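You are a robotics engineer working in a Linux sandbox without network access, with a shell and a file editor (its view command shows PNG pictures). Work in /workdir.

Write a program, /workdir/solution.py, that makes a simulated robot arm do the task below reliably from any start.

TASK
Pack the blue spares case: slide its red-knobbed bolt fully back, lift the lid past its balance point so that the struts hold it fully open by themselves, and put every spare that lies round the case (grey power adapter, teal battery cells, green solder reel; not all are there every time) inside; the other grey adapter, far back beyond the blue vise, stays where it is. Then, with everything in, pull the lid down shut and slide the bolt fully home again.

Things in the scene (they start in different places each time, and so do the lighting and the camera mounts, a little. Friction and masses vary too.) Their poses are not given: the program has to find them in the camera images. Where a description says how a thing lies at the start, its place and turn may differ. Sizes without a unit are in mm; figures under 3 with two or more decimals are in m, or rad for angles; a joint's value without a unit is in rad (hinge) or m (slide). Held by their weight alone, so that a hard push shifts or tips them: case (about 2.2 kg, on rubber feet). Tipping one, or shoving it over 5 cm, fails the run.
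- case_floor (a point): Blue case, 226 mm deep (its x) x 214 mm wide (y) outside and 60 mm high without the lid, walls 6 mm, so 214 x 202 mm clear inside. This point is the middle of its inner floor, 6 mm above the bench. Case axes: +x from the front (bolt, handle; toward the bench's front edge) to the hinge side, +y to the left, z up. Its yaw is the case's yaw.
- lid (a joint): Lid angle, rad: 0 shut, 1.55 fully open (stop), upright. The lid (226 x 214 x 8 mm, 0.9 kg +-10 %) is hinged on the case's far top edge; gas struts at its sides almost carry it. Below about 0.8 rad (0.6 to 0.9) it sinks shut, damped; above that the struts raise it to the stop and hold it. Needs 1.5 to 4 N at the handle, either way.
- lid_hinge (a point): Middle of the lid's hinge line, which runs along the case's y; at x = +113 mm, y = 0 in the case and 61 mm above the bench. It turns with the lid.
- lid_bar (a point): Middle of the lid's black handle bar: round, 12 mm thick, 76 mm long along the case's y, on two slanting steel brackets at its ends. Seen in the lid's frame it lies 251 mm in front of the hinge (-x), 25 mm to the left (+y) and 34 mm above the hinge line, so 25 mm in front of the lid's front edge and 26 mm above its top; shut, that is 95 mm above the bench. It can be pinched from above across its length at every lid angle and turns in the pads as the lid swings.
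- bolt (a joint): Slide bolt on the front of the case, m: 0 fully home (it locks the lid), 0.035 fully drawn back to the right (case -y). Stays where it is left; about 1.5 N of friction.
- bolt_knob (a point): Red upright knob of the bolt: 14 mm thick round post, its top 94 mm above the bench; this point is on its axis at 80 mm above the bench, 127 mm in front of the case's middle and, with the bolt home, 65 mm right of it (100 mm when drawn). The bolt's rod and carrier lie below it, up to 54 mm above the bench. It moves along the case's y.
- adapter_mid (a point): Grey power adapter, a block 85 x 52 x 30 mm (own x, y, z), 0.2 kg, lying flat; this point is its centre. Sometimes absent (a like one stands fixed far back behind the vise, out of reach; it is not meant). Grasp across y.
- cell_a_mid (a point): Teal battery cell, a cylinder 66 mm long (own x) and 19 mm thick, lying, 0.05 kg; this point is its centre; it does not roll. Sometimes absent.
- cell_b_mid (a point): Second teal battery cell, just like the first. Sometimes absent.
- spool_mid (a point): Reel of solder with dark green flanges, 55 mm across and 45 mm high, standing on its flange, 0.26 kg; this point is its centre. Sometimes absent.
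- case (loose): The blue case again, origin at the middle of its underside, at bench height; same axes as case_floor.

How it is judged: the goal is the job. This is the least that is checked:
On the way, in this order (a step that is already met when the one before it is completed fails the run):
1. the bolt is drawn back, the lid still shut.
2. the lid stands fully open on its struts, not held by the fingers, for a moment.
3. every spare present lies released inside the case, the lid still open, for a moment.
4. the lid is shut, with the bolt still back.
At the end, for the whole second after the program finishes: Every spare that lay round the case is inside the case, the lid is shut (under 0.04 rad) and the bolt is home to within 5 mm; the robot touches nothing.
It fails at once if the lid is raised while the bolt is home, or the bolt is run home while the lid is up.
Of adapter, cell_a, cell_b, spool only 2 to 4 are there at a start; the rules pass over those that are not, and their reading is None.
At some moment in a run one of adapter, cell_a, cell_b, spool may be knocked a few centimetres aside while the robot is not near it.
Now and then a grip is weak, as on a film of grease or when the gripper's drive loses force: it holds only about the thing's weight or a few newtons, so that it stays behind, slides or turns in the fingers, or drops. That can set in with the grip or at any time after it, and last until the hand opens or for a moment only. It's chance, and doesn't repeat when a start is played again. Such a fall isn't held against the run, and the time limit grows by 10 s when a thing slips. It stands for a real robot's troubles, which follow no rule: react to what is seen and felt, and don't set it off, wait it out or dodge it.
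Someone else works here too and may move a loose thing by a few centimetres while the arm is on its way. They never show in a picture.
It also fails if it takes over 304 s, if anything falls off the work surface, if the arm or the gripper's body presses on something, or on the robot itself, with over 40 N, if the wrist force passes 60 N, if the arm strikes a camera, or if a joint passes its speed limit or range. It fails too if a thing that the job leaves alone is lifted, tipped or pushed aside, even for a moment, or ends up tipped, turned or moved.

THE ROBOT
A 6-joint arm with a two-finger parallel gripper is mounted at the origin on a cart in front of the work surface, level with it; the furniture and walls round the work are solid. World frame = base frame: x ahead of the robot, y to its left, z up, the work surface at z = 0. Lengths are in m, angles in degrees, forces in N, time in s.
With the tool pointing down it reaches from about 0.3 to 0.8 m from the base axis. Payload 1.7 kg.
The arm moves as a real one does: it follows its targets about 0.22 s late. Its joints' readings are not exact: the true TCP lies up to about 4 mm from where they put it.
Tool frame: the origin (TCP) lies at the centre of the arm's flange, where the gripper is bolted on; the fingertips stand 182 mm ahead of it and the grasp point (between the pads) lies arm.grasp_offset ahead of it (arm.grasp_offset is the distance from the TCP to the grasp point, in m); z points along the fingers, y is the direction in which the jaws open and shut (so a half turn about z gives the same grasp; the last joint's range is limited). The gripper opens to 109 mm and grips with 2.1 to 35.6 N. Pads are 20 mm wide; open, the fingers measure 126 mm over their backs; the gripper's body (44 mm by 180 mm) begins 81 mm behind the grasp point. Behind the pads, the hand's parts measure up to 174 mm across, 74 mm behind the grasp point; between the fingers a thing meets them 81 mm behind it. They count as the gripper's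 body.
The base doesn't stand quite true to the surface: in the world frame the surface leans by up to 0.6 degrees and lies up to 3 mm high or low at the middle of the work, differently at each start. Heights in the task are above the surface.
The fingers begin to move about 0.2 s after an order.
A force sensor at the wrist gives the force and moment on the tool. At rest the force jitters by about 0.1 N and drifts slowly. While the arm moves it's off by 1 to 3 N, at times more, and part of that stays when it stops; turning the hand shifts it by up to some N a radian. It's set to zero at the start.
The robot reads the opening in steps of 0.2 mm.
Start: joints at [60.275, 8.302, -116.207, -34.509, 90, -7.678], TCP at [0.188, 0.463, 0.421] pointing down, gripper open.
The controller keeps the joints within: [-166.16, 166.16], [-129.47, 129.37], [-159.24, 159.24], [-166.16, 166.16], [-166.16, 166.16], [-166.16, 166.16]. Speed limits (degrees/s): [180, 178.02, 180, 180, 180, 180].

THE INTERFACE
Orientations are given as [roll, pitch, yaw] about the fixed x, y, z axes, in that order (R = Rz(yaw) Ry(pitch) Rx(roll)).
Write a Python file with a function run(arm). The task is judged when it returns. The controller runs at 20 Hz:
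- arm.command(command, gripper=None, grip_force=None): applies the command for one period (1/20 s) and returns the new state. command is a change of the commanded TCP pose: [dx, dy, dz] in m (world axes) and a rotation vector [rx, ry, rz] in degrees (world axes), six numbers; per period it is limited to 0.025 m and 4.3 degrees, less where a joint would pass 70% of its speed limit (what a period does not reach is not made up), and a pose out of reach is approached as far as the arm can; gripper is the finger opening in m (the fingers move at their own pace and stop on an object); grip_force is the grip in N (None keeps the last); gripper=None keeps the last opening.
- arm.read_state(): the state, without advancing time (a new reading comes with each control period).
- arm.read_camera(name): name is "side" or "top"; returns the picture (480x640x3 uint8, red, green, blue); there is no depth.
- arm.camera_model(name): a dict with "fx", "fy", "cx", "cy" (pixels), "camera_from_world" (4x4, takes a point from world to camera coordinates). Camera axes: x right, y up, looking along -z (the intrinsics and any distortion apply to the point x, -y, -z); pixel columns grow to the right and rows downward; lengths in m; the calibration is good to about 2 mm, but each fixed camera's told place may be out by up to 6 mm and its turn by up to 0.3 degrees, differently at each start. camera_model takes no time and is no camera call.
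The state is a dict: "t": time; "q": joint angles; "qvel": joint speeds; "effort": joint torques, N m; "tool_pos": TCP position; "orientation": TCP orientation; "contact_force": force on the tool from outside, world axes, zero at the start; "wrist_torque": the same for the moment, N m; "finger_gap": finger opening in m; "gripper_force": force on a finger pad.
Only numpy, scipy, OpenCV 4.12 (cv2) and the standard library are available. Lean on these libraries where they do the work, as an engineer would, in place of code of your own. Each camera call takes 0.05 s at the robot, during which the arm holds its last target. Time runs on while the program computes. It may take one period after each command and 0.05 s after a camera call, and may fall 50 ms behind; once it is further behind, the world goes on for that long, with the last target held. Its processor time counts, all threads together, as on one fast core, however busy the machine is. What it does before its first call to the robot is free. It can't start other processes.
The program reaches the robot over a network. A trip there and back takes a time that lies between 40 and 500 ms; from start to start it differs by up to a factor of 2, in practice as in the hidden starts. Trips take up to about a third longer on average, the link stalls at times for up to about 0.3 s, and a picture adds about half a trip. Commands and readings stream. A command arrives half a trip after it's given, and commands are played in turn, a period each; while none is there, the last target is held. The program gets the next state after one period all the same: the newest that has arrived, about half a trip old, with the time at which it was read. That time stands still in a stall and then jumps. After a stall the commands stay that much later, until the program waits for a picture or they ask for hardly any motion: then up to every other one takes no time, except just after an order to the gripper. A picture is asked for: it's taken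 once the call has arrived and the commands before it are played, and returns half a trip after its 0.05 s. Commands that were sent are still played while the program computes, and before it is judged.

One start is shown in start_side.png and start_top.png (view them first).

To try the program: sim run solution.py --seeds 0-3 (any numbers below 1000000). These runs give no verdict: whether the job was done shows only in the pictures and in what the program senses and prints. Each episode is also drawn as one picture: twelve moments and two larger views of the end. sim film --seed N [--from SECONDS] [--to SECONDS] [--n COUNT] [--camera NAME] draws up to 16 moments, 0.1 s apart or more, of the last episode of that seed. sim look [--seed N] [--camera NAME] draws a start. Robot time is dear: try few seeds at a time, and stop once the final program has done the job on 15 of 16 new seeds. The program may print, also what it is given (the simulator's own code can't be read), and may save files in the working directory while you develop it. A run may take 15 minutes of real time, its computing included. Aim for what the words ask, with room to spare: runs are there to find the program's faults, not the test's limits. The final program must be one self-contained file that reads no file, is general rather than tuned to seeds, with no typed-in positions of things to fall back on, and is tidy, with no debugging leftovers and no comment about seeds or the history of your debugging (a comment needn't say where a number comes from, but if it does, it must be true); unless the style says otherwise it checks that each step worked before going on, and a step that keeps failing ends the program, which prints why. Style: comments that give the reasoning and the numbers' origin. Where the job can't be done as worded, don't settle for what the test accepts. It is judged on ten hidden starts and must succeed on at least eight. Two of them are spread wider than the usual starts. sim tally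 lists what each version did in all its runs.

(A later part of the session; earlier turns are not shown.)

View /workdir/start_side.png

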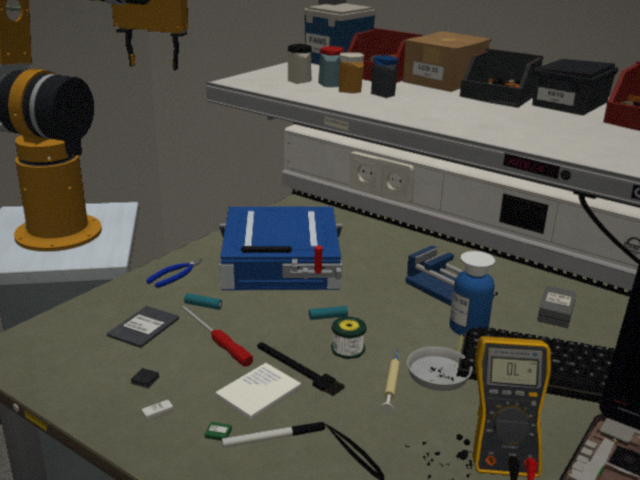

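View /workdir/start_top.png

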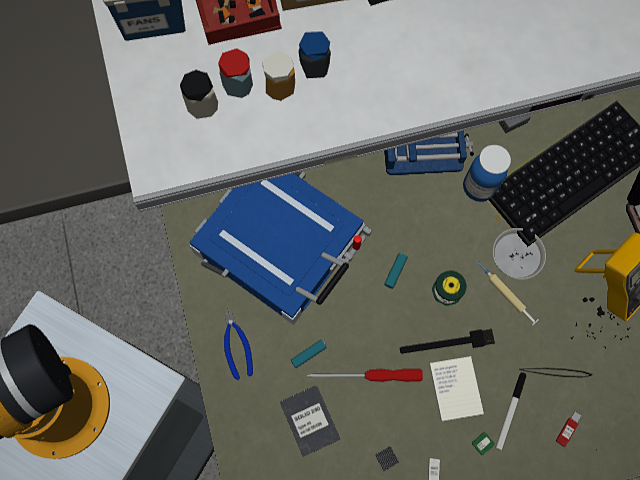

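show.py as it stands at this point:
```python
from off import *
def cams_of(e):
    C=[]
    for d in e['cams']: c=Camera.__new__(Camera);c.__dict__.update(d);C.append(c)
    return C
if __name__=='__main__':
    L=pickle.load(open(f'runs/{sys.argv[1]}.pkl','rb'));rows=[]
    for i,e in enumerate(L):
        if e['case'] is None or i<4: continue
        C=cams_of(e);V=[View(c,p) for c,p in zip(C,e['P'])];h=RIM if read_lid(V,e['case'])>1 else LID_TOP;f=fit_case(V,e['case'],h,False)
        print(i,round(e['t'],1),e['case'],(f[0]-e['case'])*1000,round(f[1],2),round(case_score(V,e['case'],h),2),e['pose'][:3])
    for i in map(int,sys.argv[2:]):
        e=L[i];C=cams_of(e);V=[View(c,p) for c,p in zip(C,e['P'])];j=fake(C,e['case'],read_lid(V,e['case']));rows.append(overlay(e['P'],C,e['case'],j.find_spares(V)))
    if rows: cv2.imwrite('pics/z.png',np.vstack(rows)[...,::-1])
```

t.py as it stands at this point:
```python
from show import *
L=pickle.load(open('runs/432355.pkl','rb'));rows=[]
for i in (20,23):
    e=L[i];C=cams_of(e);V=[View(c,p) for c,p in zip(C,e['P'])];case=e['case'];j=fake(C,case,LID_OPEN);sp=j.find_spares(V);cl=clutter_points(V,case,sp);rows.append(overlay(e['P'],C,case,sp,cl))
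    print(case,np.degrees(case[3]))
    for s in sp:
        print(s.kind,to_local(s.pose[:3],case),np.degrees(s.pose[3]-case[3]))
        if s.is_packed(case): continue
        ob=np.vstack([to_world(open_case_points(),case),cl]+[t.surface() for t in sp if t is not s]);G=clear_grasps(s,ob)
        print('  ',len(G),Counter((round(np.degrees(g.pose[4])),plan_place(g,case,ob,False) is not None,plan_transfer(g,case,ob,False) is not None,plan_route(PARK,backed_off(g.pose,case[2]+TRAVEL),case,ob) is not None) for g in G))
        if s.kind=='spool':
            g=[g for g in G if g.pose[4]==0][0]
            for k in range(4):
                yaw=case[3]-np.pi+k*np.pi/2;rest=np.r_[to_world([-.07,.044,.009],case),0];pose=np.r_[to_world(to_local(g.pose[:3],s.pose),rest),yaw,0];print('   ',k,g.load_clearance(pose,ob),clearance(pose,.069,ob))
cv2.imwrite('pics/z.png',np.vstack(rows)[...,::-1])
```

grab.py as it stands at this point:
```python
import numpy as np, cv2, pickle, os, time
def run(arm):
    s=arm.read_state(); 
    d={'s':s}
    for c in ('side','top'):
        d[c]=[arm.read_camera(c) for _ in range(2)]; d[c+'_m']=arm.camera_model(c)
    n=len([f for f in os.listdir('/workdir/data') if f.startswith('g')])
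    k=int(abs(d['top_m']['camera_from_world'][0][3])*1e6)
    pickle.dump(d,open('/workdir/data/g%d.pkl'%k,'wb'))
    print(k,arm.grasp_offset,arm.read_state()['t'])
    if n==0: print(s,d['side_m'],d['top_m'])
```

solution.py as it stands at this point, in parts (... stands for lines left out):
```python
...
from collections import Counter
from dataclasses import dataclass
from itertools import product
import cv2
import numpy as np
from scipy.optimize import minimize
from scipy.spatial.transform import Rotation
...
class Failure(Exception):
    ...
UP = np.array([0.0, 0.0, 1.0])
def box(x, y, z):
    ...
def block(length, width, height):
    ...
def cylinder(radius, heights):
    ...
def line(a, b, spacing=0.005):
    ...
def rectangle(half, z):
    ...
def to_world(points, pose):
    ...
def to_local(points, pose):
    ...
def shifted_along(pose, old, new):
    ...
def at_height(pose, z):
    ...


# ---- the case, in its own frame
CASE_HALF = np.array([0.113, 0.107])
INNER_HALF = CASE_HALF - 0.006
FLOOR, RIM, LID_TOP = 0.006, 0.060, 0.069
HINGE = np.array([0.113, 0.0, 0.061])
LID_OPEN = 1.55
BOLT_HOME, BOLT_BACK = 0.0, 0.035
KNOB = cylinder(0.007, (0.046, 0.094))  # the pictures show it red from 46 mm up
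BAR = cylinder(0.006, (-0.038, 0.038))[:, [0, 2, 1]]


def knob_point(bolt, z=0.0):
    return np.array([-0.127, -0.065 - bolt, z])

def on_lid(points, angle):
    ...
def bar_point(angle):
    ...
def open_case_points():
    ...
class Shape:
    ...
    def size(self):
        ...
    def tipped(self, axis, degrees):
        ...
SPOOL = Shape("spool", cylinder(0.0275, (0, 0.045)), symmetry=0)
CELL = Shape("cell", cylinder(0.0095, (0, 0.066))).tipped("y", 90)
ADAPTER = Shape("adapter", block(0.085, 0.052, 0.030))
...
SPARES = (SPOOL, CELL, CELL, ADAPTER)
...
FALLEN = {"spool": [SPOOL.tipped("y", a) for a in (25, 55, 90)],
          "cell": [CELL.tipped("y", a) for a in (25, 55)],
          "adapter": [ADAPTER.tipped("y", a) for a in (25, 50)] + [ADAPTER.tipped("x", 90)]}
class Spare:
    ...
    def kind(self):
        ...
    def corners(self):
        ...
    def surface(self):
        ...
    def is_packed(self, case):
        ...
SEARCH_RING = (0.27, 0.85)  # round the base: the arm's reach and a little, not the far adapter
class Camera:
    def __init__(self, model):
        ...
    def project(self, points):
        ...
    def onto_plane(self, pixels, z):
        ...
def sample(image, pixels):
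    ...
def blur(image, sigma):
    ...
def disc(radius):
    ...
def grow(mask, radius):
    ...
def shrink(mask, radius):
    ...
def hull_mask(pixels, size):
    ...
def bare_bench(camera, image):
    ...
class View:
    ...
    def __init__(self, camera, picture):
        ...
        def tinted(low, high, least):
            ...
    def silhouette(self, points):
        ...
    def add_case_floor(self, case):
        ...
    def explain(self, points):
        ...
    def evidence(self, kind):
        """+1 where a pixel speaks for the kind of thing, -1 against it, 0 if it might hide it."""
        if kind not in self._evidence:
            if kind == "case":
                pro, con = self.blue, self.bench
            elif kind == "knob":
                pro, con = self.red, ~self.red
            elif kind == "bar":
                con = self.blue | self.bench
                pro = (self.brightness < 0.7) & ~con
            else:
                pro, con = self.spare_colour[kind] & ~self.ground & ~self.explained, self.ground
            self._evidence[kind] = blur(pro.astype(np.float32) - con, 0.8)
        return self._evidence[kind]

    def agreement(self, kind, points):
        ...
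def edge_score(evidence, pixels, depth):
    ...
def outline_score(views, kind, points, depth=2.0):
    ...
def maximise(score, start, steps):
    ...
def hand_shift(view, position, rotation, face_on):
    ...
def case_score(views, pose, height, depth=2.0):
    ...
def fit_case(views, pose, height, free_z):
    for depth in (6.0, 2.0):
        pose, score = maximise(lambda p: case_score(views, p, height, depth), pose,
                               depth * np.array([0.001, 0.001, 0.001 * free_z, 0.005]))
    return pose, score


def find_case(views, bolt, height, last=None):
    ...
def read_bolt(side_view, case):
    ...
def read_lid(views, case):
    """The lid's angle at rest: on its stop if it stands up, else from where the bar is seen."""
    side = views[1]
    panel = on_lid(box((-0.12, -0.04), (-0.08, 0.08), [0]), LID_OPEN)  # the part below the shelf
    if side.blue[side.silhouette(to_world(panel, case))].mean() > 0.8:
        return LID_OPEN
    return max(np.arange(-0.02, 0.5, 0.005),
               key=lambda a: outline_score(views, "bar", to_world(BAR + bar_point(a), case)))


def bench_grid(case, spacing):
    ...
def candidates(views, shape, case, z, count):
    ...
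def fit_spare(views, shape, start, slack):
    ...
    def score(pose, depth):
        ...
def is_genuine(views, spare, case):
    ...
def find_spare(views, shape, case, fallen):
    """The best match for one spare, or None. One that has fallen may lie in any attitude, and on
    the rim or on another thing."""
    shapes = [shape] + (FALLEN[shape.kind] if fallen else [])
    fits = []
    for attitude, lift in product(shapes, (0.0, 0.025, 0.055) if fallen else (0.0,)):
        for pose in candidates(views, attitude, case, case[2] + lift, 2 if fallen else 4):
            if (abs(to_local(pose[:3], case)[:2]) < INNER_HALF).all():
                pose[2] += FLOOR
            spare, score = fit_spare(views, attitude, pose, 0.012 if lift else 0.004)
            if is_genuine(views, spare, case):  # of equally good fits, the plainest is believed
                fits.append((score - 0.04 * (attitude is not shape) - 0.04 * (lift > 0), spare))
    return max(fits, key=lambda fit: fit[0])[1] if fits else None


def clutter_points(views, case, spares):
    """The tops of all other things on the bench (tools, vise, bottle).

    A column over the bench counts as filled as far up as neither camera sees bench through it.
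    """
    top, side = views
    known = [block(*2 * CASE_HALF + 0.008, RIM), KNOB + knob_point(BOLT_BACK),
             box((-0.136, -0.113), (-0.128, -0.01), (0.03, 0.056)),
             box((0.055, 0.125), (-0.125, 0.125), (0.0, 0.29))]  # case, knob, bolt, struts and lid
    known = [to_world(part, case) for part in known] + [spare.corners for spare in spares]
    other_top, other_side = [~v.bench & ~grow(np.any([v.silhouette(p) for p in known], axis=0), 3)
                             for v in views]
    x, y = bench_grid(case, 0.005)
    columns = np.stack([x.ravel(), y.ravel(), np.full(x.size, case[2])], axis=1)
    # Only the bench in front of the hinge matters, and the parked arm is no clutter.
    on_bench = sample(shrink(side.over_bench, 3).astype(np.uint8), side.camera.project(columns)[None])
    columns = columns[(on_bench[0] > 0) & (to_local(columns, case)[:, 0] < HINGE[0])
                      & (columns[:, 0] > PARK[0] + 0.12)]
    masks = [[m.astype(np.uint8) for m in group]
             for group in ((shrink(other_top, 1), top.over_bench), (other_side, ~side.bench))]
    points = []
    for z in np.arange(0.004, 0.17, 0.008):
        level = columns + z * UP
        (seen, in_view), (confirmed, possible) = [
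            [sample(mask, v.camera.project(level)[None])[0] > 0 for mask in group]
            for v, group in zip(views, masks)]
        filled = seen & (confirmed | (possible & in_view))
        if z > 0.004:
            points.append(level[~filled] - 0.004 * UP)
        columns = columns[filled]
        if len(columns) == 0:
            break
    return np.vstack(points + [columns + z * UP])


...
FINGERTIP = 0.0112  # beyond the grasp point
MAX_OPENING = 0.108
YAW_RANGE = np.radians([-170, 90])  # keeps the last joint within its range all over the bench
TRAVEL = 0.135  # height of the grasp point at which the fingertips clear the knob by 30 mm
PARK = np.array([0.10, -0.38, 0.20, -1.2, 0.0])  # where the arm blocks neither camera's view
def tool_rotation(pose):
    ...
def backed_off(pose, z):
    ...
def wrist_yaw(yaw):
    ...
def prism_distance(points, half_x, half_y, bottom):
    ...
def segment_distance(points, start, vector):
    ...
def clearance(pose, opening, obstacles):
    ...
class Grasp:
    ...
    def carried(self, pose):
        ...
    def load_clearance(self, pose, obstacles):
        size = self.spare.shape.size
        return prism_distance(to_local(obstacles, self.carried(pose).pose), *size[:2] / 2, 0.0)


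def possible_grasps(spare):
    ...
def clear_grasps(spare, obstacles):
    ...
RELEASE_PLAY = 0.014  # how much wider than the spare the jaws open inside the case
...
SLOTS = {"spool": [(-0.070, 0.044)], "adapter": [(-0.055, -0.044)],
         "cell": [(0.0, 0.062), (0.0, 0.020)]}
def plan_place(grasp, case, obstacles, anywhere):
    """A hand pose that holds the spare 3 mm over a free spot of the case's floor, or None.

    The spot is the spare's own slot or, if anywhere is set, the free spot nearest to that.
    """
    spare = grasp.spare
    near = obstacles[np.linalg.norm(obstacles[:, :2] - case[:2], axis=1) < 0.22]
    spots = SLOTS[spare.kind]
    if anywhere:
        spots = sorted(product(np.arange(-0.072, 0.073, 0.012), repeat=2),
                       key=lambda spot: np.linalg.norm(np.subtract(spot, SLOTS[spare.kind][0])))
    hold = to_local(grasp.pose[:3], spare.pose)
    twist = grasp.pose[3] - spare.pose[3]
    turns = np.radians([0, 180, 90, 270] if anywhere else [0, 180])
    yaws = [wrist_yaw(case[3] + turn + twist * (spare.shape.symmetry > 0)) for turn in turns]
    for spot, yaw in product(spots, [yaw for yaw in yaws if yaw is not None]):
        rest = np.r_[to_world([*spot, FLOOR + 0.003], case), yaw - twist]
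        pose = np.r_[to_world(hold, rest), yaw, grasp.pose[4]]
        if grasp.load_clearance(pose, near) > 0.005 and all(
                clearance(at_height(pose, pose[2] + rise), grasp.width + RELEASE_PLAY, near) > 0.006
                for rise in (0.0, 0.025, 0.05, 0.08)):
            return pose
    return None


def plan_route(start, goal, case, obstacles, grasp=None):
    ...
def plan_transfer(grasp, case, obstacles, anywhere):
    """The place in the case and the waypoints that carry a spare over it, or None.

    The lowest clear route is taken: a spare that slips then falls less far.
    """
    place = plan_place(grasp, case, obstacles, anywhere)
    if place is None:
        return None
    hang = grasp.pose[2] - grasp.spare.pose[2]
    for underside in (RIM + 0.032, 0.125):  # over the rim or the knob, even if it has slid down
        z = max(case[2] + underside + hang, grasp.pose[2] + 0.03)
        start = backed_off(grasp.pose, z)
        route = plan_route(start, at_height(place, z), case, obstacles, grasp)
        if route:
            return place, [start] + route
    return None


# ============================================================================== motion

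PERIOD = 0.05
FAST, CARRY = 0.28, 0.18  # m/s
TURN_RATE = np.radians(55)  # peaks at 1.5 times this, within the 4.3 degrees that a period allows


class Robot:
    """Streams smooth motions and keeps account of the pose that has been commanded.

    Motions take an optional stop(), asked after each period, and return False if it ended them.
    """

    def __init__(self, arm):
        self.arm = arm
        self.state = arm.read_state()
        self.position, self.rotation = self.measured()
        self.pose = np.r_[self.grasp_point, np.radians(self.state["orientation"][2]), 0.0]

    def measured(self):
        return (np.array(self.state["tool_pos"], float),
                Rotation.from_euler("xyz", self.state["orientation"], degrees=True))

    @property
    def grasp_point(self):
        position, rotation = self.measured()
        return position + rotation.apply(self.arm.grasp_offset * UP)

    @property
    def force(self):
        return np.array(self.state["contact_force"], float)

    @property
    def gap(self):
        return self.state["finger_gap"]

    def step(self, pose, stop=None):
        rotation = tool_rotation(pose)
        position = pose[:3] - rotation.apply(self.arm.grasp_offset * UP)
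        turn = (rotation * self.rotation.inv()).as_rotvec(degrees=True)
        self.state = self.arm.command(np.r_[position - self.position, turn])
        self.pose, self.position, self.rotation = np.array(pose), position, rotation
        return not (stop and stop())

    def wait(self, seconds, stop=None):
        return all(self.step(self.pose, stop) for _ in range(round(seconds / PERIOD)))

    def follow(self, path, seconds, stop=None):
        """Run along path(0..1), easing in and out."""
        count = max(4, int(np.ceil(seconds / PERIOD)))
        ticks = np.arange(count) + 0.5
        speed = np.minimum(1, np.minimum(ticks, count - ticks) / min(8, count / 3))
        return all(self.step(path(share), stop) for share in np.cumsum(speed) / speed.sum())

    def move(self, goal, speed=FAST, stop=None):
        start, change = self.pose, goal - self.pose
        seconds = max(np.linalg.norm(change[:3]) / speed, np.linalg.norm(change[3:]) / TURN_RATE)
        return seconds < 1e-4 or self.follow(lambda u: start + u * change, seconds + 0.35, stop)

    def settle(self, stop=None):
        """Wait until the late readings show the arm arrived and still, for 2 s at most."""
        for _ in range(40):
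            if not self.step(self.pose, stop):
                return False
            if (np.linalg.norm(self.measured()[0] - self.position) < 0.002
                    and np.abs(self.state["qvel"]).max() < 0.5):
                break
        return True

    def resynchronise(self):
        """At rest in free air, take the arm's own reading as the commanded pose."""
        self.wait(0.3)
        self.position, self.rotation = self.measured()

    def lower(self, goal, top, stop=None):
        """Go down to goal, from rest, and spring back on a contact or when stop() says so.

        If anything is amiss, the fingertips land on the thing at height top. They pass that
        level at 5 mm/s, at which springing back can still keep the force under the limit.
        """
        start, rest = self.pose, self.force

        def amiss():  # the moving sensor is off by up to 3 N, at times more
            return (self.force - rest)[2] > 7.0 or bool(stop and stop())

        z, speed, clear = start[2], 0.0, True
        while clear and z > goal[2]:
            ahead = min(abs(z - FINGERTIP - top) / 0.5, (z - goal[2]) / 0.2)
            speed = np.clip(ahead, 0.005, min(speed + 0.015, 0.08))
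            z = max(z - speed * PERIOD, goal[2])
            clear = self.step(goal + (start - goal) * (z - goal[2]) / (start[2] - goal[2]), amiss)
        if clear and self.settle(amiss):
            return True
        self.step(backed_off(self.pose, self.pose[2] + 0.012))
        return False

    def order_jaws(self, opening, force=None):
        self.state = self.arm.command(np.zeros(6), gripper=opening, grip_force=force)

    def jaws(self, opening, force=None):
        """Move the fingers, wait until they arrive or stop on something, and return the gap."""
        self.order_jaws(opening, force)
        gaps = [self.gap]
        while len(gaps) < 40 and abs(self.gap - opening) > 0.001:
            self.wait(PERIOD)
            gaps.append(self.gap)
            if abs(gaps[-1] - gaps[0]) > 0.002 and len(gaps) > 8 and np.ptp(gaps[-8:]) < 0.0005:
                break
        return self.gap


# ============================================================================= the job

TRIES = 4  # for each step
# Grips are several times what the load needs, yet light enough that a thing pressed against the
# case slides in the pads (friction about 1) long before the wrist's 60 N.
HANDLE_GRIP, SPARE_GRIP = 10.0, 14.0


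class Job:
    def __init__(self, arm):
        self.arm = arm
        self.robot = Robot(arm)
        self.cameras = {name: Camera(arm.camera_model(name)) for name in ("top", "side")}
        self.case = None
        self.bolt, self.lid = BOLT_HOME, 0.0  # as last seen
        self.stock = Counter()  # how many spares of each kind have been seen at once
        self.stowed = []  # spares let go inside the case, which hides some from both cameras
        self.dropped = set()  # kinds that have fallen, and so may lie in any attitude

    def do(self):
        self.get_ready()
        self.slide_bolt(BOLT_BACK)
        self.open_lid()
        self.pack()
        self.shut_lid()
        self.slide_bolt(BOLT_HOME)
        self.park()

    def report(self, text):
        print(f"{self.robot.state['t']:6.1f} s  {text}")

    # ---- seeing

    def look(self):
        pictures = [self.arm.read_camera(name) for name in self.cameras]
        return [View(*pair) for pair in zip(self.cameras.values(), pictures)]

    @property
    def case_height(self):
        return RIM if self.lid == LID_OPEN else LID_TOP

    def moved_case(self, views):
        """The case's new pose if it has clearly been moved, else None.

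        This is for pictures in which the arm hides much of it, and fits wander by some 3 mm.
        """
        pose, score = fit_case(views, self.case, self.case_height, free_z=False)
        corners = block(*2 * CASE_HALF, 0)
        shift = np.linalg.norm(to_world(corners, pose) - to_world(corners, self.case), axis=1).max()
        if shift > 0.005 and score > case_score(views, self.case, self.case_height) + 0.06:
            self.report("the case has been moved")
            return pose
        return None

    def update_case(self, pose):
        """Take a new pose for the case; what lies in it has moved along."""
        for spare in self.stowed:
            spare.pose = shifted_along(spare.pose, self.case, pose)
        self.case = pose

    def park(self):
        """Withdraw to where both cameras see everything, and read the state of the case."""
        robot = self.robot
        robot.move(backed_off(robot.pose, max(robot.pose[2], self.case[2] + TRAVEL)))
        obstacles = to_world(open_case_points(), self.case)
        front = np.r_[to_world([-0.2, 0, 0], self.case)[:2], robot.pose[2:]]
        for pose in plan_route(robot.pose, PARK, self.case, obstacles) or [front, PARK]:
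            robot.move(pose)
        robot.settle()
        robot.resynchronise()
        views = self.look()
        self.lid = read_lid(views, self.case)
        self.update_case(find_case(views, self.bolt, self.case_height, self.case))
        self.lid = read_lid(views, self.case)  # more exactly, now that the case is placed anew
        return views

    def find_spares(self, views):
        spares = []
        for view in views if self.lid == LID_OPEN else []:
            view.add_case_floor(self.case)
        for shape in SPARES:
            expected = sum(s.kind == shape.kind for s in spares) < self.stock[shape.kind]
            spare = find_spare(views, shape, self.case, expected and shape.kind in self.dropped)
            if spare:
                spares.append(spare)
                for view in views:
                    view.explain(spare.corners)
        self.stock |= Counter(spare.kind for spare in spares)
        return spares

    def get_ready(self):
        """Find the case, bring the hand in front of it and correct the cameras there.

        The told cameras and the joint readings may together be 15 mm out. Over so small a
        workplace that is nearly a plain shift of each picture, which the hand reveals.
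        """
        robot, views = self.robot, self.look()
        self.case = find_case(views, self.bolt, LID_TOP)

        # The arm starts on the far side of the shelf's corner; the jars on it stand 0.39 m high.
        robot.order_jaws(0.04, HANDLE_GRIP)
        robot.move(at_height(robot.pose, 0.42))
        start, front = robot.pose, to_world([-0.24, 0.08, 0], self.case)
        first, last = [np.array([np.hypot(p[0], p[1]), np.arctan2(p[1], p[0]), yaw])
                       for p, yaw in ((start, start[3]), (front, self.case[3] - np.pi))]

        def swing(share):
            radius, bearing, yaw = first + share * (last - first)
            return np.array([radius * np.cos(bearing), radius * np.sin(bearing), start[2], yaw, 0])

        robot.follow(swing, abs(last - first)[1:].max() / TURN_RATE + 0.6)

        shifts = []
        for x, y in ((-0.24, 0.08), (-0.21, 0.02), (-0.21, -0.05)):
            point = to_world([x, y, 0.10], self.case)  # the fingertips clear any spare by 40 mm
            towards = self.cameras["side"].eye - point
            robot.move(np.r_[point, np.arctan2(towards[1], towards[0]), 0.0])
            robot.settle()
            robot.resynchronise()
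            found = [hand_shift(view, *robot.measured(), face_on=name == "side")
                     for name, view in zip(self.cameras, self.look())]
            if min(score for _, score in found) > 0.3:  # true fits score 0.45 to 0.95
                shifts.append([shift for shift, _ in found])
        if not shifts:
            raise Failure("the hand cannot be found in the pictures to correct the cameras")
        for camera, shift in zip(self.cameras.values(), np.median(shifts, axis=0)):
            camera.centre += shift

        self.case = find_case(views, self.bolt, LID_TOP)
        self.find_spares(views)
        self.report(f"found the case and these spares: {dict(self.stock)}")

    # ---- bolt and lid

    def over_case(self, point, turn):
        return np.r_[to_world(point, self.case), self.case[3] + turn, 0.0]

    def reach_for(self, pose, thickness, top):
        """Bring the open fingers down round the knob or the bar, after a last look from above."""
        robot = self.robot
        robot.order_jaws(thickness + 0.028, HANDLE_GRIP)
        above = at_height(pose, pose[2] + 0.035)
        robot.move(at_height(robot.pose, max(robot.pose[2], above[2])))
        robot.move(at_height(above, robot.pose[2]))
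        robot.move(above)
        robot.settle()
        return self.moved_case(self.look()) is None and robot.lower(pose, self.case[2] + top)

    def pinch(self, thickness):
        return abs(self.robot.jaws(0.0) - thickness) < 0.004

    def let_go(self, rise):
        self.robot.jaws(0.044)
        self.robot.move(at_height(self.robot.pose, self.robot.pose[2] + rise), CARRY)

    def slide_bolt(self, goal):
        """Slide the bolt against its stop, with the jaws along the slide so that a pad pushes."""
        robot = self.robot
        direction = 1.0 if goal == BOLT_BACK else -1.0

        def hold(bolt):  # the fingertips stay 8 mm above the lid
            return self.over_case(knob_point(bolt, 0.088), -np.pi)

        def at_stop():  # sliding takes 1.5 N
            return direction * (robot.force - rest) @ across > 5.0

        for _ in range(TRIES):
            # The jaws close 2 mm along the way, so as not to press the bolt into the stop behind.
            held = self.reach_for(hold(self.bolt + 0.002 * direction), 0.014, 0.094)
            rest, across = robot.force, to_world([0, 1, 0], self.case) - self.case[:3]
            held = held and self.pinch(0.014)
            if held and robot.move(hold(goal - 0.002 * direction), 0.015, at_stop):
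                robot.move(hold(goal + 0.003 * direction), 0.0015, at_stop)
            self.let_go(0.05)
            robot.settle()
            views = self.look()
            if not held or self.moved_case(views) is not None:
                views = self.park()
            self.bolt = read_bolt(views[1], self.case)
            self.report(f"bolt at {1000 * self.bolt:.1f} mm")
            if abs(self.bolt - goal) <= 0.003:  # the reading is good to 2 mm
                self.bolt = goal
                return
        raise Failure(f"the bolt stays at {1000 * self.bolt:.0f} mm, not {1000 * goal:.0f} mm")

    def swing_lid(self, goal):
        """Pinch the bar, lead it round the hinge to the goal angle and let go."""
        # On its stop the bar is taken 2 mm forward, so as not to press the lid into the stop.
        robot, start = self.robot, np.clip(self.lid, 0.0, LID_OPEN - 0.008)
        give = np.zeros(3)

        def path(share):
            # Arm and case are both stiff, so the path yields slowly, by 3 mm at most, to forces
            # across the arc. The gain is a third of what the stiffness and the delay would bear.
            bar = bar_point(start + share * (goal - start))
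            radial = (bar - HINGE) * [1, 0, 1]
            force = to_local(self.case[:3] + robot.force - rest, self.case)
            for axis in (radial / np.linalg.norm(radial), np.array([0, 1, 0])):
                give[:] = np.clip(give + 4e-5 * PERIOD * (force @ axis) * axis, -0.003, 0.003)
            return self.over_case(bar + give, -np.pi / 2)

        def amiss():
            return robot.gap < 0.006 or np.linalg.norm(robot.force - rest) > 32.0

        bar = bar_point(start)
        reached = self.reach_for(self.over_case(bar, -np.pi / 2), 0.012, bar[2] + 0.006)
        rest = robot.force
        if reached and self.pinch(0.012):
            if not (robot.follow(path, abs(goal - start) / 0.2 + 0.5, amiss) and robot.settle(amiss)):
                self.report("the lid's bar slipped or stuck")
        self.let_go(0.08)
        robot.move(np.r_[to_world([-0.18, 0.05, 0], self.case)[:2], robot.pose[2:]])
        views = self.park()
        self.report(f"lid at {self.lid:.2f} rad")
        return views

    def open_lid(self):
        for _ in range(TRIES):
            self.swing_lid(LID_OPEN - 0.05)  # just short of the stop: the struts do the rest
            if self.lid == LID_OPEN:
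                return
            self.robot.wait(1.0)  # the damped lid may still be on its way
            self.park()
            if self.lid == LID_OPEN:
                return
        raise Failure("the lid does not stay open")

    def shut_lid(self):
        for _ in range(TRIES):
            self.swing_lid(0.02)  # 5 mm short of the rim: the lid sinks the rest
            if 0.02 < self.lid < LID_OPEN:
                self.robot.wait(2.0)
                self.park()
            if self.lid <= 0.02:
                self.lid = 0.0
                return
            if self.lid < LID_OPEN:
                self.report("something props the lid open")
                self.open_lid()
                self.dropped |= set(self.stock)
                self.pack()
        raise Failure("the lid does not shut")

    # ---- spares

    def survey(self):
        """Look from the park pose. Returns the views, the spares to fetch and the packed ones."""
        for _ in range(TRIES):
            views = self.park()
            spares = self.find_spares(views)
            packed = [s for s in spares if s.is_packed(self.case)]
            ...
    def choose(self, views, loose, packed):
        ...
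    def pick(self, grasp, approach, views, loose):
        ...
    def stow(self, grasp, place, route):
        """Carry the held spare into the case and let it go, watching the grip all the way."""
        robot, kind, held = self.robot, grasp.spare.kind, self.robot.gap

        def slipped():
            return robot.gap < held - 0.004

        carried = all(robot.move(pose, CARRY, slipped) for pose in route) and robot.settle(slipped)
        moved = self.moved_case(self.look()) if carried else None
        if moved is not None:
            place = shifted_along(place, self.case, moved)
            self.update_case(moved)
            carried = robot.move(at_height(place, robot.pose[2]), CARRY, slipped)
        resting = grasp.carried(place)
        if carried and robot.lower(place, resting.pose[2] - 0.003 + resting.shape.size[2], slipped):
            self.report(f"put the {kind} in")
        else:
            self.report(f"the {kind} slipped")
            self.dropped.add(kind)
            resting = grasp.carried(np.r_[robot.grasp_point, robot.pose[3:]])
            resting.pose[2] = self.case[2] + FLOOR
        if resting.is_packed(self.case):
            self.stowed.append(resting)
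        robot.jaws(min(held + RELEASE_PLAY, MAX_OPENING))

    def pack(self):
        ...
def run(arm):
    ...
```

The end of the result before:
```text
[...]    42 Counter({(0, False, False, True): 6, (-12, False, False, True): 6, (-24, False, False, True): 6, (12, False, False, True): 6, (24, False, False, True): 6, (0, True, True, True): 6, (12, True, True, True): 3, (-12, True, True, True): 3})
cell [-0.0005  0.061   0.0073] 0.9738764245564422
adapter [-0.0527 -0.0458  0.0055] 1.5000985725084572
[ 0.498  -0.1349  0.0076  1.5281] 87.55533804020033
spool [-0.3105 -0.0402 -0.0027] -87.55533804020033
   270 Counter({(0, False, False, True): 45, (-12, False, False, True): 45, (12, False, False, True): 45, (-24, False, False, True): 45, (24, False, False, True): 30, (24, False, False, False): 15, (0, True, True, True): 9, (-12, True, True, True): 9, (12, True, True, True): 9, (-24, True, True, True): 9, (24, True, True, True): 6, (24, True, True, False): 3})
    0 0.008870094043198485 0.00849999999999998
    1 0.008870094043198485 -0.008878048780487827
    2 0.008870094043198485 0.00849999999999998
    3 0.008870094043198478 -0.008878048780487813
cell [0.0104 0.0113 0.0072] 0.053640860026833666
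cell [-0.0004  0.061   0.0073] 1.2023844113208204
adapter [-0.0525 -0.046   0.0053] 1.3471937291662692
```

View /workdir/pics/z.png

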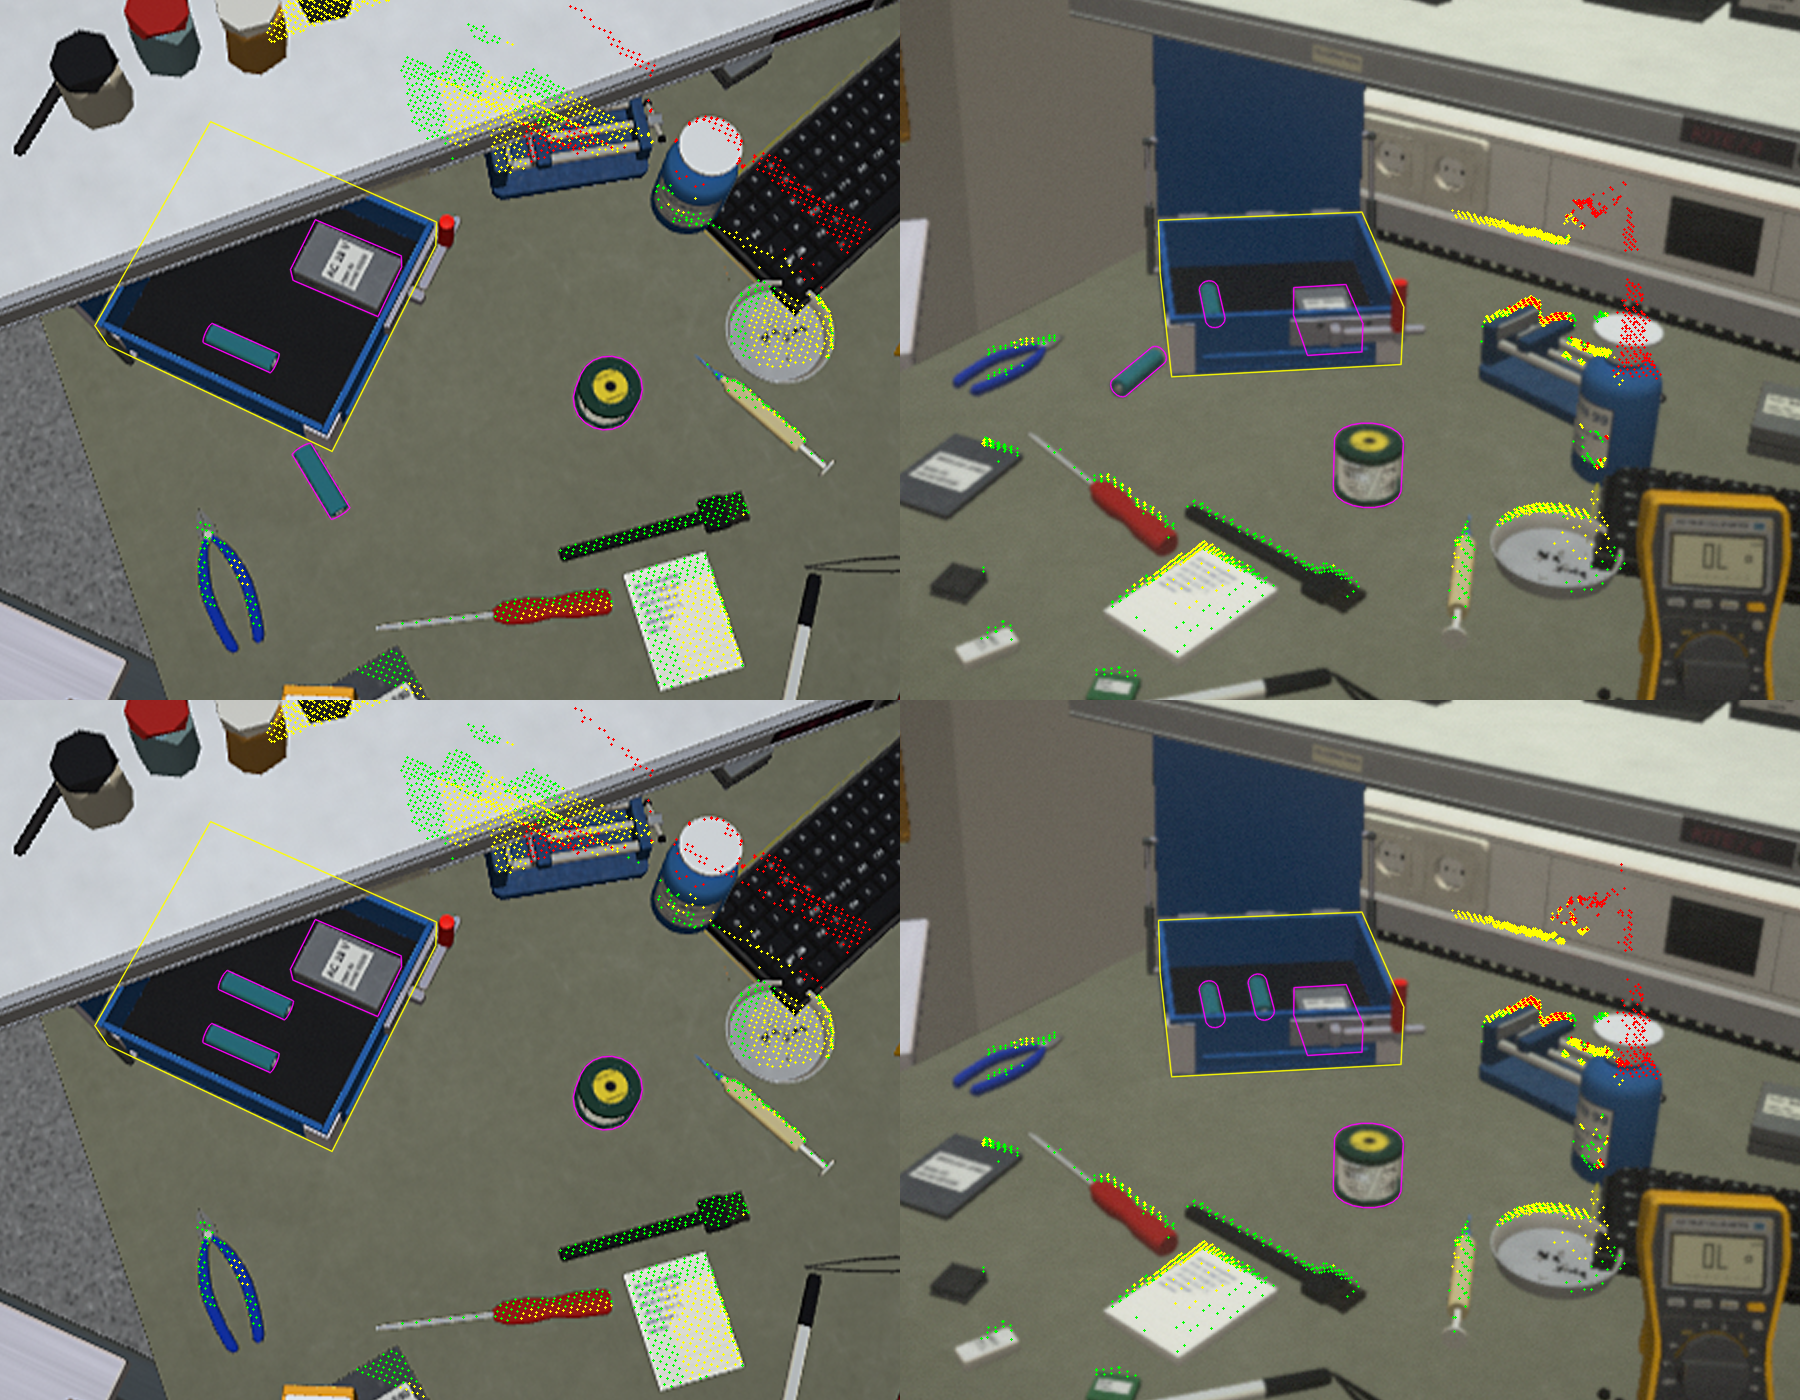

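```bash
cd /workdir; python3 - <<'E'
s=open('solution.py').read()
def rep(a,b):
    global s
    assert s.count(a)==1,a
    s=s.replace(a,b)
rep('''        size = self.spare.shape.size
        return prism_distance(to_local(obstacles, self.carried(pose).pose), *size[:2] / 2, 0.0)
''','''        shape, points = self.spare.shape, to_local(obstacles, self.carried(pose).pose)
        if shape.symmetry == 0:  # round: only the distance from its axis counts
            points[:, 0], points[:, 1] = np.hypot(points[:, 0], points[:, 1]), 0.0
        return prism_distance(points, *shape.size[:2] / 2, 0.0)
''')
rep('''    for spot, yaw in product(spots, [yaw for yaw in yaws if yaw is not None]):''','''    margin = 0.004 if anywhere else 0.0055
    for spot, yaw in product(spots, [yaw for yaw in yaws if yaw is not None]):''')
rep("near) > 0.005 and all(","near) > margin and all(")
rep("RELEASE_PLAY, near) > 0.006","RELEASE_PLAY, near) > margin")
a=s.index('    other_top, other_side = [');b=s.index('    points = []\n    for z in np.arange(0.004')
s=s[:a]+'''    # Narrow strips of the bench's colour are not trusted: the bottle's label can show one.
    things = [shrink(grow(~view.bench, 3), 3) for view in views]
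    others = [thing & ~grow(np.any([view.silhouette(part) for part in known], axis=0), 3)
              for view, thing in zip(views, things)]

    def inside(view, mask, points):
        return sample(mask.view(np.uint8), view.camera.project(points)[None])[0] > 0

    x, y = bench_grid(case, 0.005)
    columns = np.stack([x.ravel(), y.ravel(), np.full(x.size, case[2])], axis=1)
    # Only the bench in front of the hinge matters, and the parked arm is no clutter.
    columns = columns[(inside(top, top.over_bench, columns) | inside(side, side.over_bench, columns))
                      & (to_local(columns, case)[:, 0] < HINGE[0]) & (columns[:, 0] > PARK[0] + 0.12)]
    from_above = shrink(others[0], 1)
'''+s[b:]
a=s.index('        (seen, in_view), (confirmed');b=s.index('        if z > 0.004:')
s=s[:a]+'''        # Where the shelf blocks the top view, the side view alone must show something unknown.
        filled = inside(top, from_above, level) & np.where(
            inside(top, top.over_bench, level), inside(side, things[1], level),
            inside(side, others[1], level))
'''+s[b:]
rep('''            self.report(f"put the {kind} in")
''','''            self.report(f"put the {kind} in")
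            self.dropped.discard(kind)
''')
open('solution.py','w').write(s)
E
cat > t.py <<'E'
from show import *
def fits(views,shape,case):
    out=[]
    for attitude, lift in product([shape]+FALLEN[shape.kind], (0.0, 0.025, 0.055)):
        for pose in candidates(views, attitude, case, case[2] + lift, 2):
            if (abs(to_local(pose[:3], case)[:2]) < INNER_HALF).all(): pose[2] += FLOOR
            spare, score = fit_spare(views, attitude, pose, 0.012 if lift else 0.004)
            if is_genuine(views, spare, case): out.append((round(score,2),([shape]+FALLEN[shape.kind]).index(attitude),lift,spare))
    return sorted(out,key=lambda f:-f[0])
k=sys.argv[1];L=pickle.load(open(f'runs/{k}.pkl','rb'))
for i in map(int,sys.argv[2:]):
    e=L[i];C=cams_of(e);V=[View(c,p) for c,p in zip(C,e['P'])];case=e['case']
    for v in V: v.add_case_floor(case)
    sp=[]
    for sh in SPARES:
        F=fits(V,sh,case)
        if not F: continue
        p=[f for f in F if f[1]==0 and f[2]==0][:1];o=[f for f in F if f[1] or f[2]][:3]
        print(k,i,sh.kind,[(float(f[0]),f[1],f[2],to_local(f[3].pose[:3],case).round(3).tolist()) for f in p+o])
        b=max(F,key=lambda f:f[0]-.1*(f[1]>0 or f[2]>0))[3];sp.append(b)
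        for v in V: v.explain(b.corners)
    cl=clutter_points(V,case,sp);d=cl[:,:2]-[.732,-.449]
    print('   bottle heights',[cl[np.linalg.norm(d-.027*np.array([np.cos(a),np.sin(a)]),axis=1)<.008,2].max(initial=0).round(3).item() for a in np.radians([90,135,180,225,270])])
E
export OMP_NUM_THREADS=1 OPENBLAS_NUM_THREADS=1; python3 t.py 432355 20 23 >a1 & python3 t.py 431764 17 20 23 >a2 & python3 t.py 438866 24 26 >a3 &  python3 t.py 421127 21 > a4; wait; cat a1 a2 a3 a4; rm a1 a2 a3 a4
```

```text
432355 20 spool [(0.69, 0, 0.0, [-0.311, -0.04, -0.003]), (0.59, 0, 0.025, [-0.311, -0.04, -0.003]), (0.4, 3, 0.0, [-0.314, -0.04, -0.005]), (0.35, 1, 0.0, [-0.311, -0.041, -0.01])]
432355 20 cell [(0.67, 0, 0.0, [-0.117, 0.137, 0.001]), (0.7, 1, 0.0, [-0.003, 0.064, 0.008]), (0.65, 1, 0.025, [-0.004, 0.064, 0.01]), (0.6, 0, 0.025, [-0.004, 0.064, 0.021])]
432355 20 cell [(0.64, 0, 0.0, [-0.001, 0.061, 0.007]), (0.7, 1, 0.0, [-0.003, 0.064, 0.008]), (0.65, 1, 0.025, [-0.004, 0.064, 0.01]), (0.6, 0, 0.025, [-0.004, 0.064, 0.021])]
432355 20 adapter [(0.42, 0, 0.0, [-0.053, -0.046, 0.006]), (0.36, 1, 0.025, [-0.058, -0.038, 0.021]), (0.33, 0, 0.025, [-0.053, -0.046, 0.006]), (0.28, 2, 0.0, [-0.058, -0.038, 0.004])]
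   bottle heights [0.168, 0.112, 0.12, 0.172, 0.168]
432355 23 spool [(0.68, 0, 0.0, [-0.311, -0.04, -0.003]), (0.59, 0, 0.025, [-0.311, -0.04, -0.002]), (0.4, 3, 0.0, [-0.314, -0.04, -0.005]), (0.35, 1, 0.0, [-0.311, -0.041, -0.01])]
432355 23 cell [(0.69, 0, 0.0, [0.01, 0.011, 0.007]), (0.7, 1, 0.0, [0.008, 0.015, 0.009]), (0.7, 1, 0.0, [-0.003, 0.064, 0.008]), (0.63, 0, 0.025, [0.01, 0.012, 0.01])]
432355 23 cell [(0.64, 0, 0.0, [-0.0, 0.061, 0.007]), (0.7, 1, 0.0, [-0.003, 0.064, 0.008]), (0.65, 1, 0.025, [-0.004, 0.064, 0.011]), (0.6, 0, 0.025, [-0.004, 0.064, 0.021])]
432355 23 adapter [(0.42, 0, 0.0, [-0.053, -0.046, 0.005]), (0.36, 1, 0.025, [-0.058, -0.038, 0.021]), (0.33, 0, 0.025, [-0.053, -0.045, 0.006]), (0.27, 2, 0.0, [-0.058, -0.038, 0.004])]
   bottle heights [0.168, 0.112, 0.12, 0.172, 0.168]
431764 17 spool [(0.53, 0, 0.0, [-0.07, 0.044, 0.006]), (0.44, 0, 0.025, [-0.07, 0.044, 0.007]), (0.35, 1, 0.0, [-0.071, 0.046, 0.007]), (0.34, 2, 0.0, [-0.071, 0.046, 0.004])]
431764 17 cell [(0.51, 0, 0.0, [-0.163, -0.001, -0.002]), (0.47, 1, 0.0, [-0.164, -0.0, -0.003]), (0.42, 1, 0.055, [-0.167, 0.017, 0.052]), (0.42, 2, 0.0, [-0.169, -0.008, -0.001])]
431764 17 adapter [(0.67, 3, 0.0, [-0.195, 0.04, -0.003]), (0.57, 3, 0.025, [-0.195, 0.04, -0.003])]
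   bottle heights [0.17, 0.11, 0.118, 0.17, 0.166]
431764 20 spool [(0.51, 0, 0.0, [-0.07, 0.044, 0.006]), (0.36, 1, 0.0, [-0.071, 0.046, 0.007]), (0.34, 3, 0.0, [-0.071, 0.047, 0.006]), (0.32, 2, 0.0, [-0.071, 0.046, 0.004])]
431764 20 cell [(0.6, 0, 0.0, [0.001, 0.061, 0.007]), (0.66, 1, 0.0, [-0.001, 0.066, 0.007]), (0.59, 1, 0.025, [-0.001, 0.066, 0.009]), (0.53, 0, 0.025, [0.0, 0.062, 0.008])]
431764 20 adapter [(0.71, 3, 0.0, [-0.195, 0.04, -0.003]), (0.61, 3, 0.025, [-0.195, 0.04, -0.003])]
   bottle heights [0.17, 0.11, 0.118, 0.17, 0.166]
431764 23 spool [(0.51, 0, 0.0, [-0.07, 0.044, 0.006]), (0.36, 1, 0.0, [-0.071, 0.046, 0.007]), (0.34, 3, 0.0, [-0.071, 0.046, 0.006]), (0.32, 2, 0.0, [-0.072, 0.046, 0.004])]
431764 23 cell [(0.6, 0, 0.0, [0.001, 0.061, 0.006]), (0.67, 1, 0.0, [-0.001, 0.065, 0.007]), (0.59, 1, 0.025, [-0.002, 0.066, 0.008]), (0.52, 0, 0.025, [-0.0, 0.062, 0.008])]
431764 23 adapter [(0.43, 3, 0.0, [-0.053, -0.045, 0.005]), (0.33, 3, 0.025, [-0.053, -0.045, 0.005]), (0.25, 3, 0.055, [-0.057, -0.027, 0.057])]
   bottle heights [0.17, 0.11, 0.118, 0.17, 0.166]
438866 24 spool [(0.65, 0, 0.0, [-0.2, 0.11, -0.001]), (0.56, 0, 0.025, [-0.2, 0.11, -0.0]), (0.43, 1, 0.0, [-0.2, 0.11, -0.008]), (0.43, 1, 0.025, [-0.202, 0.115, 0.023])]
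438866 24 cell [(0.64, 0, 0.0, [-0.0, 0.061, 0.007]), (0.72, 1, 0.0, [-0.002, 0.021, 0.007]), (0.71, 1, 0.0, [-0.002, 0.065, 0.008]), (0.57, 0, 0.025, [-0.001, 0.062, 0.009])]
438866 24 cell [(0.63, 0, 0.0, [-0.0, 0.017, 0.006]), (0.72, 1, 0.0, [-0.002, 0.021, 0.007]), (0.65, 1, 0.025, [-0.004, 0.021, 0.008]), (0.56, 0, 0.025, [-0.001, 0.018, 0.009])]
438866 24 adapter [(0.39, 0, 0.0, [-0.053, -0.045, 0.005]), (0.3, 1, 0.025, [-0.055, -0.039, 0.007]), (0.29, 0, 0.025, [-0.053, -0.045, 0.005]), (0.26, 2, 0.0, [-0.058, -0.04, 0.005])]
   bottle heights [0.164, 0.108, 0.116, 0.168, 0.148]
438866 26 spool [(0.62, 0, 0.0, [-0.186, 0.077, -0.001]), (0.53, 0, 0.025, [-0.186, 0.077, -0.001]), (0.46, 1, 0.025, [-0.188, 0.084, 0.022]), (0.44, 0, 0.055, [-0.189, 0.088, 0.047])]
438866 26 cell [(0.64, 0, 0.0, [-0.0, 0.061, 0.007]), (0.73, 1, 0.0, [-0.002, 0.021, 0.007]), (0.72, 1, 0.0, [-0.002, 0.065, 0.008]), (0.57, 0, 0.025, [-0.001, 0.062, 0.009])]
438866 26 cell [(0.63, 0, 0.0, [0.0, 0.017, 0.006]), (0.73, 1, 0.0, [-0.002, 0.021, 0.007]), (0.65, 1, 0.025, [-0.003, 0.021, 0.008]), (0.55, 0, 0.025, [-0.001, 0.018, 0.008])]
438866 26 adapter [(0.37, 0, 0.0, [-0.052, -0.048, 0.005]), (0.29, 0, 0.025, [-0.053, -0.045, 0.006]), (0.29, 1, 0.025, [-0.056, -0.038, 0.007]), (0.26, 2, 0.0, [-0.057, -0.04, 0.005])]
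   bottle heights [0.164, 0.108, 0.116, 0.168, 0.148]
421127 21 spool [(0.48, 0, 0.0, [-0.07, 0.044, 0.006]), (0.43, 0, 0.025, [-0.07, 0.045, 0.007]), (0.4, 0, 0.025, [-0.07, 0.045, 0.008]), (0.4, 0, 0.055, [-0.079, 0.057, 0.059])]
421127 21 cell [(0.59, 0, 0.0, [0.001, 0.062, 0.007]), (0.68, 1, 0.0, [-0.001, 0.066, 0.009]), (0.63, 1, 0.0, [-0.012, 0.001, 0.008]), (0.5, 0, 0.025, [-0.014, 0.002, 0.024])]
421127 21 cell [(0.58, 0, 0.0, [-0.01, -0.003, 0.006]), (0.63, 1, 0.0, [-0.012, 0.001, 0.008]), (0.58, 1, 0.025, [-0.014, 0.002, 0.01]), (0.51, 0, 0.025, [-0.011, -0.002, 0.009])]
421127 21 adapter [(0.34, 0, 0.0, [-0.051, -0.048, 0.005]), (0.27, 0, 0.025, [-0.075, -0.04, 0.016]), (0.25, 1, 0.025, [-0.059, -0.036, 0.021]), (0.23, 1, 0.0, [-0.053, -0.042, 0.008])]
   bottle heights [0.167, 0.107, 0.167, 0.167, 0.155]
```

```bash
cd /workdir; python3 - <<'E'
s=open('solution.py').read()
def rep(a,b):
    global s
    assert s.count(a)==1,a
    s=s.replace(a,b)
rep('''            if is_genuine(views, spare, case):  # of equally good fits, the plainest is believed
                fits.append((score - 0.04 * (attitude is not shape) - 0.04 * (lift > 0), spare))
''','''            # A tipped outline is fatter, and can outscore the true, flat one by 0.1.
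            if is_genuine(views, spare, case):
                fits.append((score - 0.12 * (attitude is not shape) - 0.02 * (lift > 0), spare))
''')
rep("    for depth in (6.0, 2.0):\n        pose, score = maximise(lambda p: case_score","    for depth in (14.0, 6.0, 2.0):\n        pose, score = maximise(lambda p: case_score")
rep('''                con = self.blue | self.bench
                pro = (self.brightness < 0.7) & ~con
''','''                pro = (self.brightness < 0.7) & ~self.blue
                con = ~pro
''')
rep("np.arange(-0.02, 0.5, 0.005)","np.arange(-0.02, 0.95, 0.005)")
rep("if abs(self.bolt - goal) <= 0.003:  # the reading is good to 2 mm","if direction * (goal - self.bolt) <= 0.003:  # the reading is good to about 1.5 mm")
a=s.index("        views = self.park()\n        self.report(f\"lid at");b=s.index("    # ---- spares\n\n    def survey")
s=s[:a]+'''        self.park()
        if LID_SHUT < self.lid < LID_OPEN:  # the damped lid may still be on its way
            robot.wait(2.0)
            self.park()
        self.report(f"lid at {self.lid:.2f} rad")

    def open_lid(self):
        for _ in range(TRIES):
            self.swing_lid(LID_OPEN - 0.05)  # just short of the stop: the struts do the rest
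            if self.lid == LID_OPEN:
                return
        raise Failure("the lid does not stay open")

    def shut_lid(self):
        for _ in range(TRIES):
            self.swing_lid(0.02)  # 5 mm short of the rim: the lid sinks the rest
            if self.lid <= LID_SHUT:
                return
            if self.lid < 0.6:  # below its balance point it would have sunk
                self.report("something props the lid open")
                self.open_lid()
                self.dropped |= set(self.stock)
                self.pack()
        raise Failure("the lid does not shut")

'''+s[b:]
rep("LID_OPEN = 1.55\n","LID_OPEN = 1.55\nLID_SHUT = 0.022  # at most; the angle is read to about 0.01, and 0.04 would still count as shut\n")
rep("np.clip(self.lid, 0.0, LID_OPEN - 0.008)","min(self.lid, LID_OPEN - 0.008) if self.lid > LID_SHUT else 0.0")
open('solution.py','w').write(s)
E
cat > t.py <<'E'
from show import *
rng=np.random.default_rng(0)
for k in sys.argv[1:]:
  L=pickle.load(open(f'runs/{k}.pkl','rb'));out=[];lids=[]
  for i,e in enumerate(L):
    if e['case'] is None or i<4: continue
    C=cams_of(e);V=[View(c,p) for c,p in zip(C,e['P'])];lid=e['lid']
    if abs(e['pose'][0]-.1)<.01: lids.append(round(read_lid(V,find_case(V,.035,RIM if read_lid(V,e['case'])>1 else LID_TOP,e['case'])),3).__float__());continue
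    j=fake(C,e['case'],lid);j.report=lambda t:0;fp=j.moved_case(V) is not None;miss=0;err=[]
    if not fp:
      for n in range(6):
        a=rng.uniform(0,6.28);r=rng.uniform(.012,.04);j.case=e['case']+[r*np.cos(a),r*np.sin(a),0,0];m=j.moved_case(V)
        if m is None: miss+=1
        else: err.append(np.linalg.norm((m-e['case'])[:2]))
    out.append('%d:%s'%(i,'MOVED' if fp else '%d/%.0f'%(miss,1000*max(err,default=0))))
  print(k,' '.join(out),'\n  lids',lids)
E
export OMP_NUM_THREADS=1 OPENBLAS_NUM_THREADS=1; python3 t.py 432355 430403 >a1 & python3 t.py 431764 438586 >a2 & python3 t.py 438866 >a3 &  python3 t.py 421127 > a4; wait; cat a1 a2 a3 a4; rm a1 a2 a3 a4
for s in 5 6 7 8; do python3 stress.py $s 25 0.004 > st$s.txt & done; wait; cat st[5-8].txt | cut -c1-250 | grep -v '^\[(('
sim run grab.py --seeds 100-135 | grep -A0 -E '^    [0-9]+ 0.17' | awk '{print $1}' > ids.txt; wc -l ids.txt
```

```text
432355 4:0/1 5:0/1 6:0/0 9:0/0 11:0/1 12:0/58 14:0/1 16:0/1 17:0/106 19:0/1 21:0/0 22:0/0 
  lids [1.55, 1.55, 1.55, 1.55, 1.55, 1.55, 1.55, 1.55, 1.55, 1.55, 1.55, 1.55, 1.55]
430403 4:MOVED 5:MOVED 7:0/0 8:0/1 9:0/0 12:0/2 14:0/2 16:0/2 18:0/2 20:0/2 22:0/1 23:0/1 
  lids [-0.005, 1.55, 1.55, 1.55, 1.55, 1.55, 1.55, -0.005, -0.005]
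431764 4:0/0 5:0/0 6:0/0 9:0/0 11:0/0 12:0/0 14:0/1 16:0/1 18:0/1 19:0/0 21:0/1 22:0/1 24:0/0 26:0/0 27:0/1 
  lids [1.55, 1.55, 1.55, 1.55, 1.55, 1.55, 1.55, 1.55, 0.0, 0.0]
438586 4:0/1 5:0/1 6:0/0 9:0/90 11:0/3 13:0/2 15:1/2 17:0/1 19:0/1 21:0/2 22:0/2 23:0/2 24:0/2 
  lids [1.55, 1.55, 1.55, 1.55, 1.55, 1.55, 1.55, 0.005, 0.005]
438866 4:MOVED 5:MOVED 7:0/1 8:0/0 9:0/0 12:0/1 14:0/1 15:0/0 17:0/1 19:0/1 20:0/1 22:0/1 23:0/0 25:0/0 27:0/1 28:1/0 30:0/0 32:0/0 33:0/1 
  lids [0.005, 1.55, 1.55, 1.55, 1.55, 1.55, 1.55, 1.55, 1.55, 1.55, 0.005, 0.005]
421127 4:MOVED 5:MOVED 7:0/1 8:0/1 9:0/1 10:0/0 11:0/0 14:0/2 16:0/2 18:0/2 20:0/2 22:0/2 24:0/2 25:0/2 26:0/2 27:0/1 
  lids [0.0, 1.55, 1.55, 1.55, 1.55, 1.55, 1.55, 0.0, 0.0]
bad 0 time [0.2699 0.4194 0.5393] room [0.0027 0.007  0.0081 0.01  ]
24 FAIL [ 0.4526 -0.1462] 98 cell [-0.3476 -0.1104] [ 0.6094 -0.4755] -25 grasps 0 [] [('cell', array([0.   , 0.062])), ('spool', array([-0.07 ,  0.044])), ('adapter', array([-0.055, -0.044]))]
bad 1 time [0.3003 0.4333 0.8126] room [0.0017 0.0067 0.0097 0.01  ]
4 FAIL [ 0.4633 -0.0871] 89 cell [-0.1349  0.0315] [ 0.4305 -0.2216] -77 grasps 0 [] [('cell', array([-0.   ,  0.062])), ('spool', array([-0.07 ,  0.044])), ('adapter', array([-0.055, -0.044]))]
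bad 1 time [0.2608 0.4049 0.9385] room [0.0025 0.007  0.0086 0.01  ]
21 FAIL [ 0.4846 -0.188 ] 100 cell [-0.0791 -0.1233] [ 0.6199 -0.2443] 3 grasps 0 [] [('cell', array([0.   , 0.062])), ('spool', array([-0.07 ,  0.044])), ('adapter', array([-0.055, -0.044]))]
bad 1 time [0.2577 0.3923 0.8885] room [0.0015 0.0039 0.0064 0.01  ]
71 ids.txt
```

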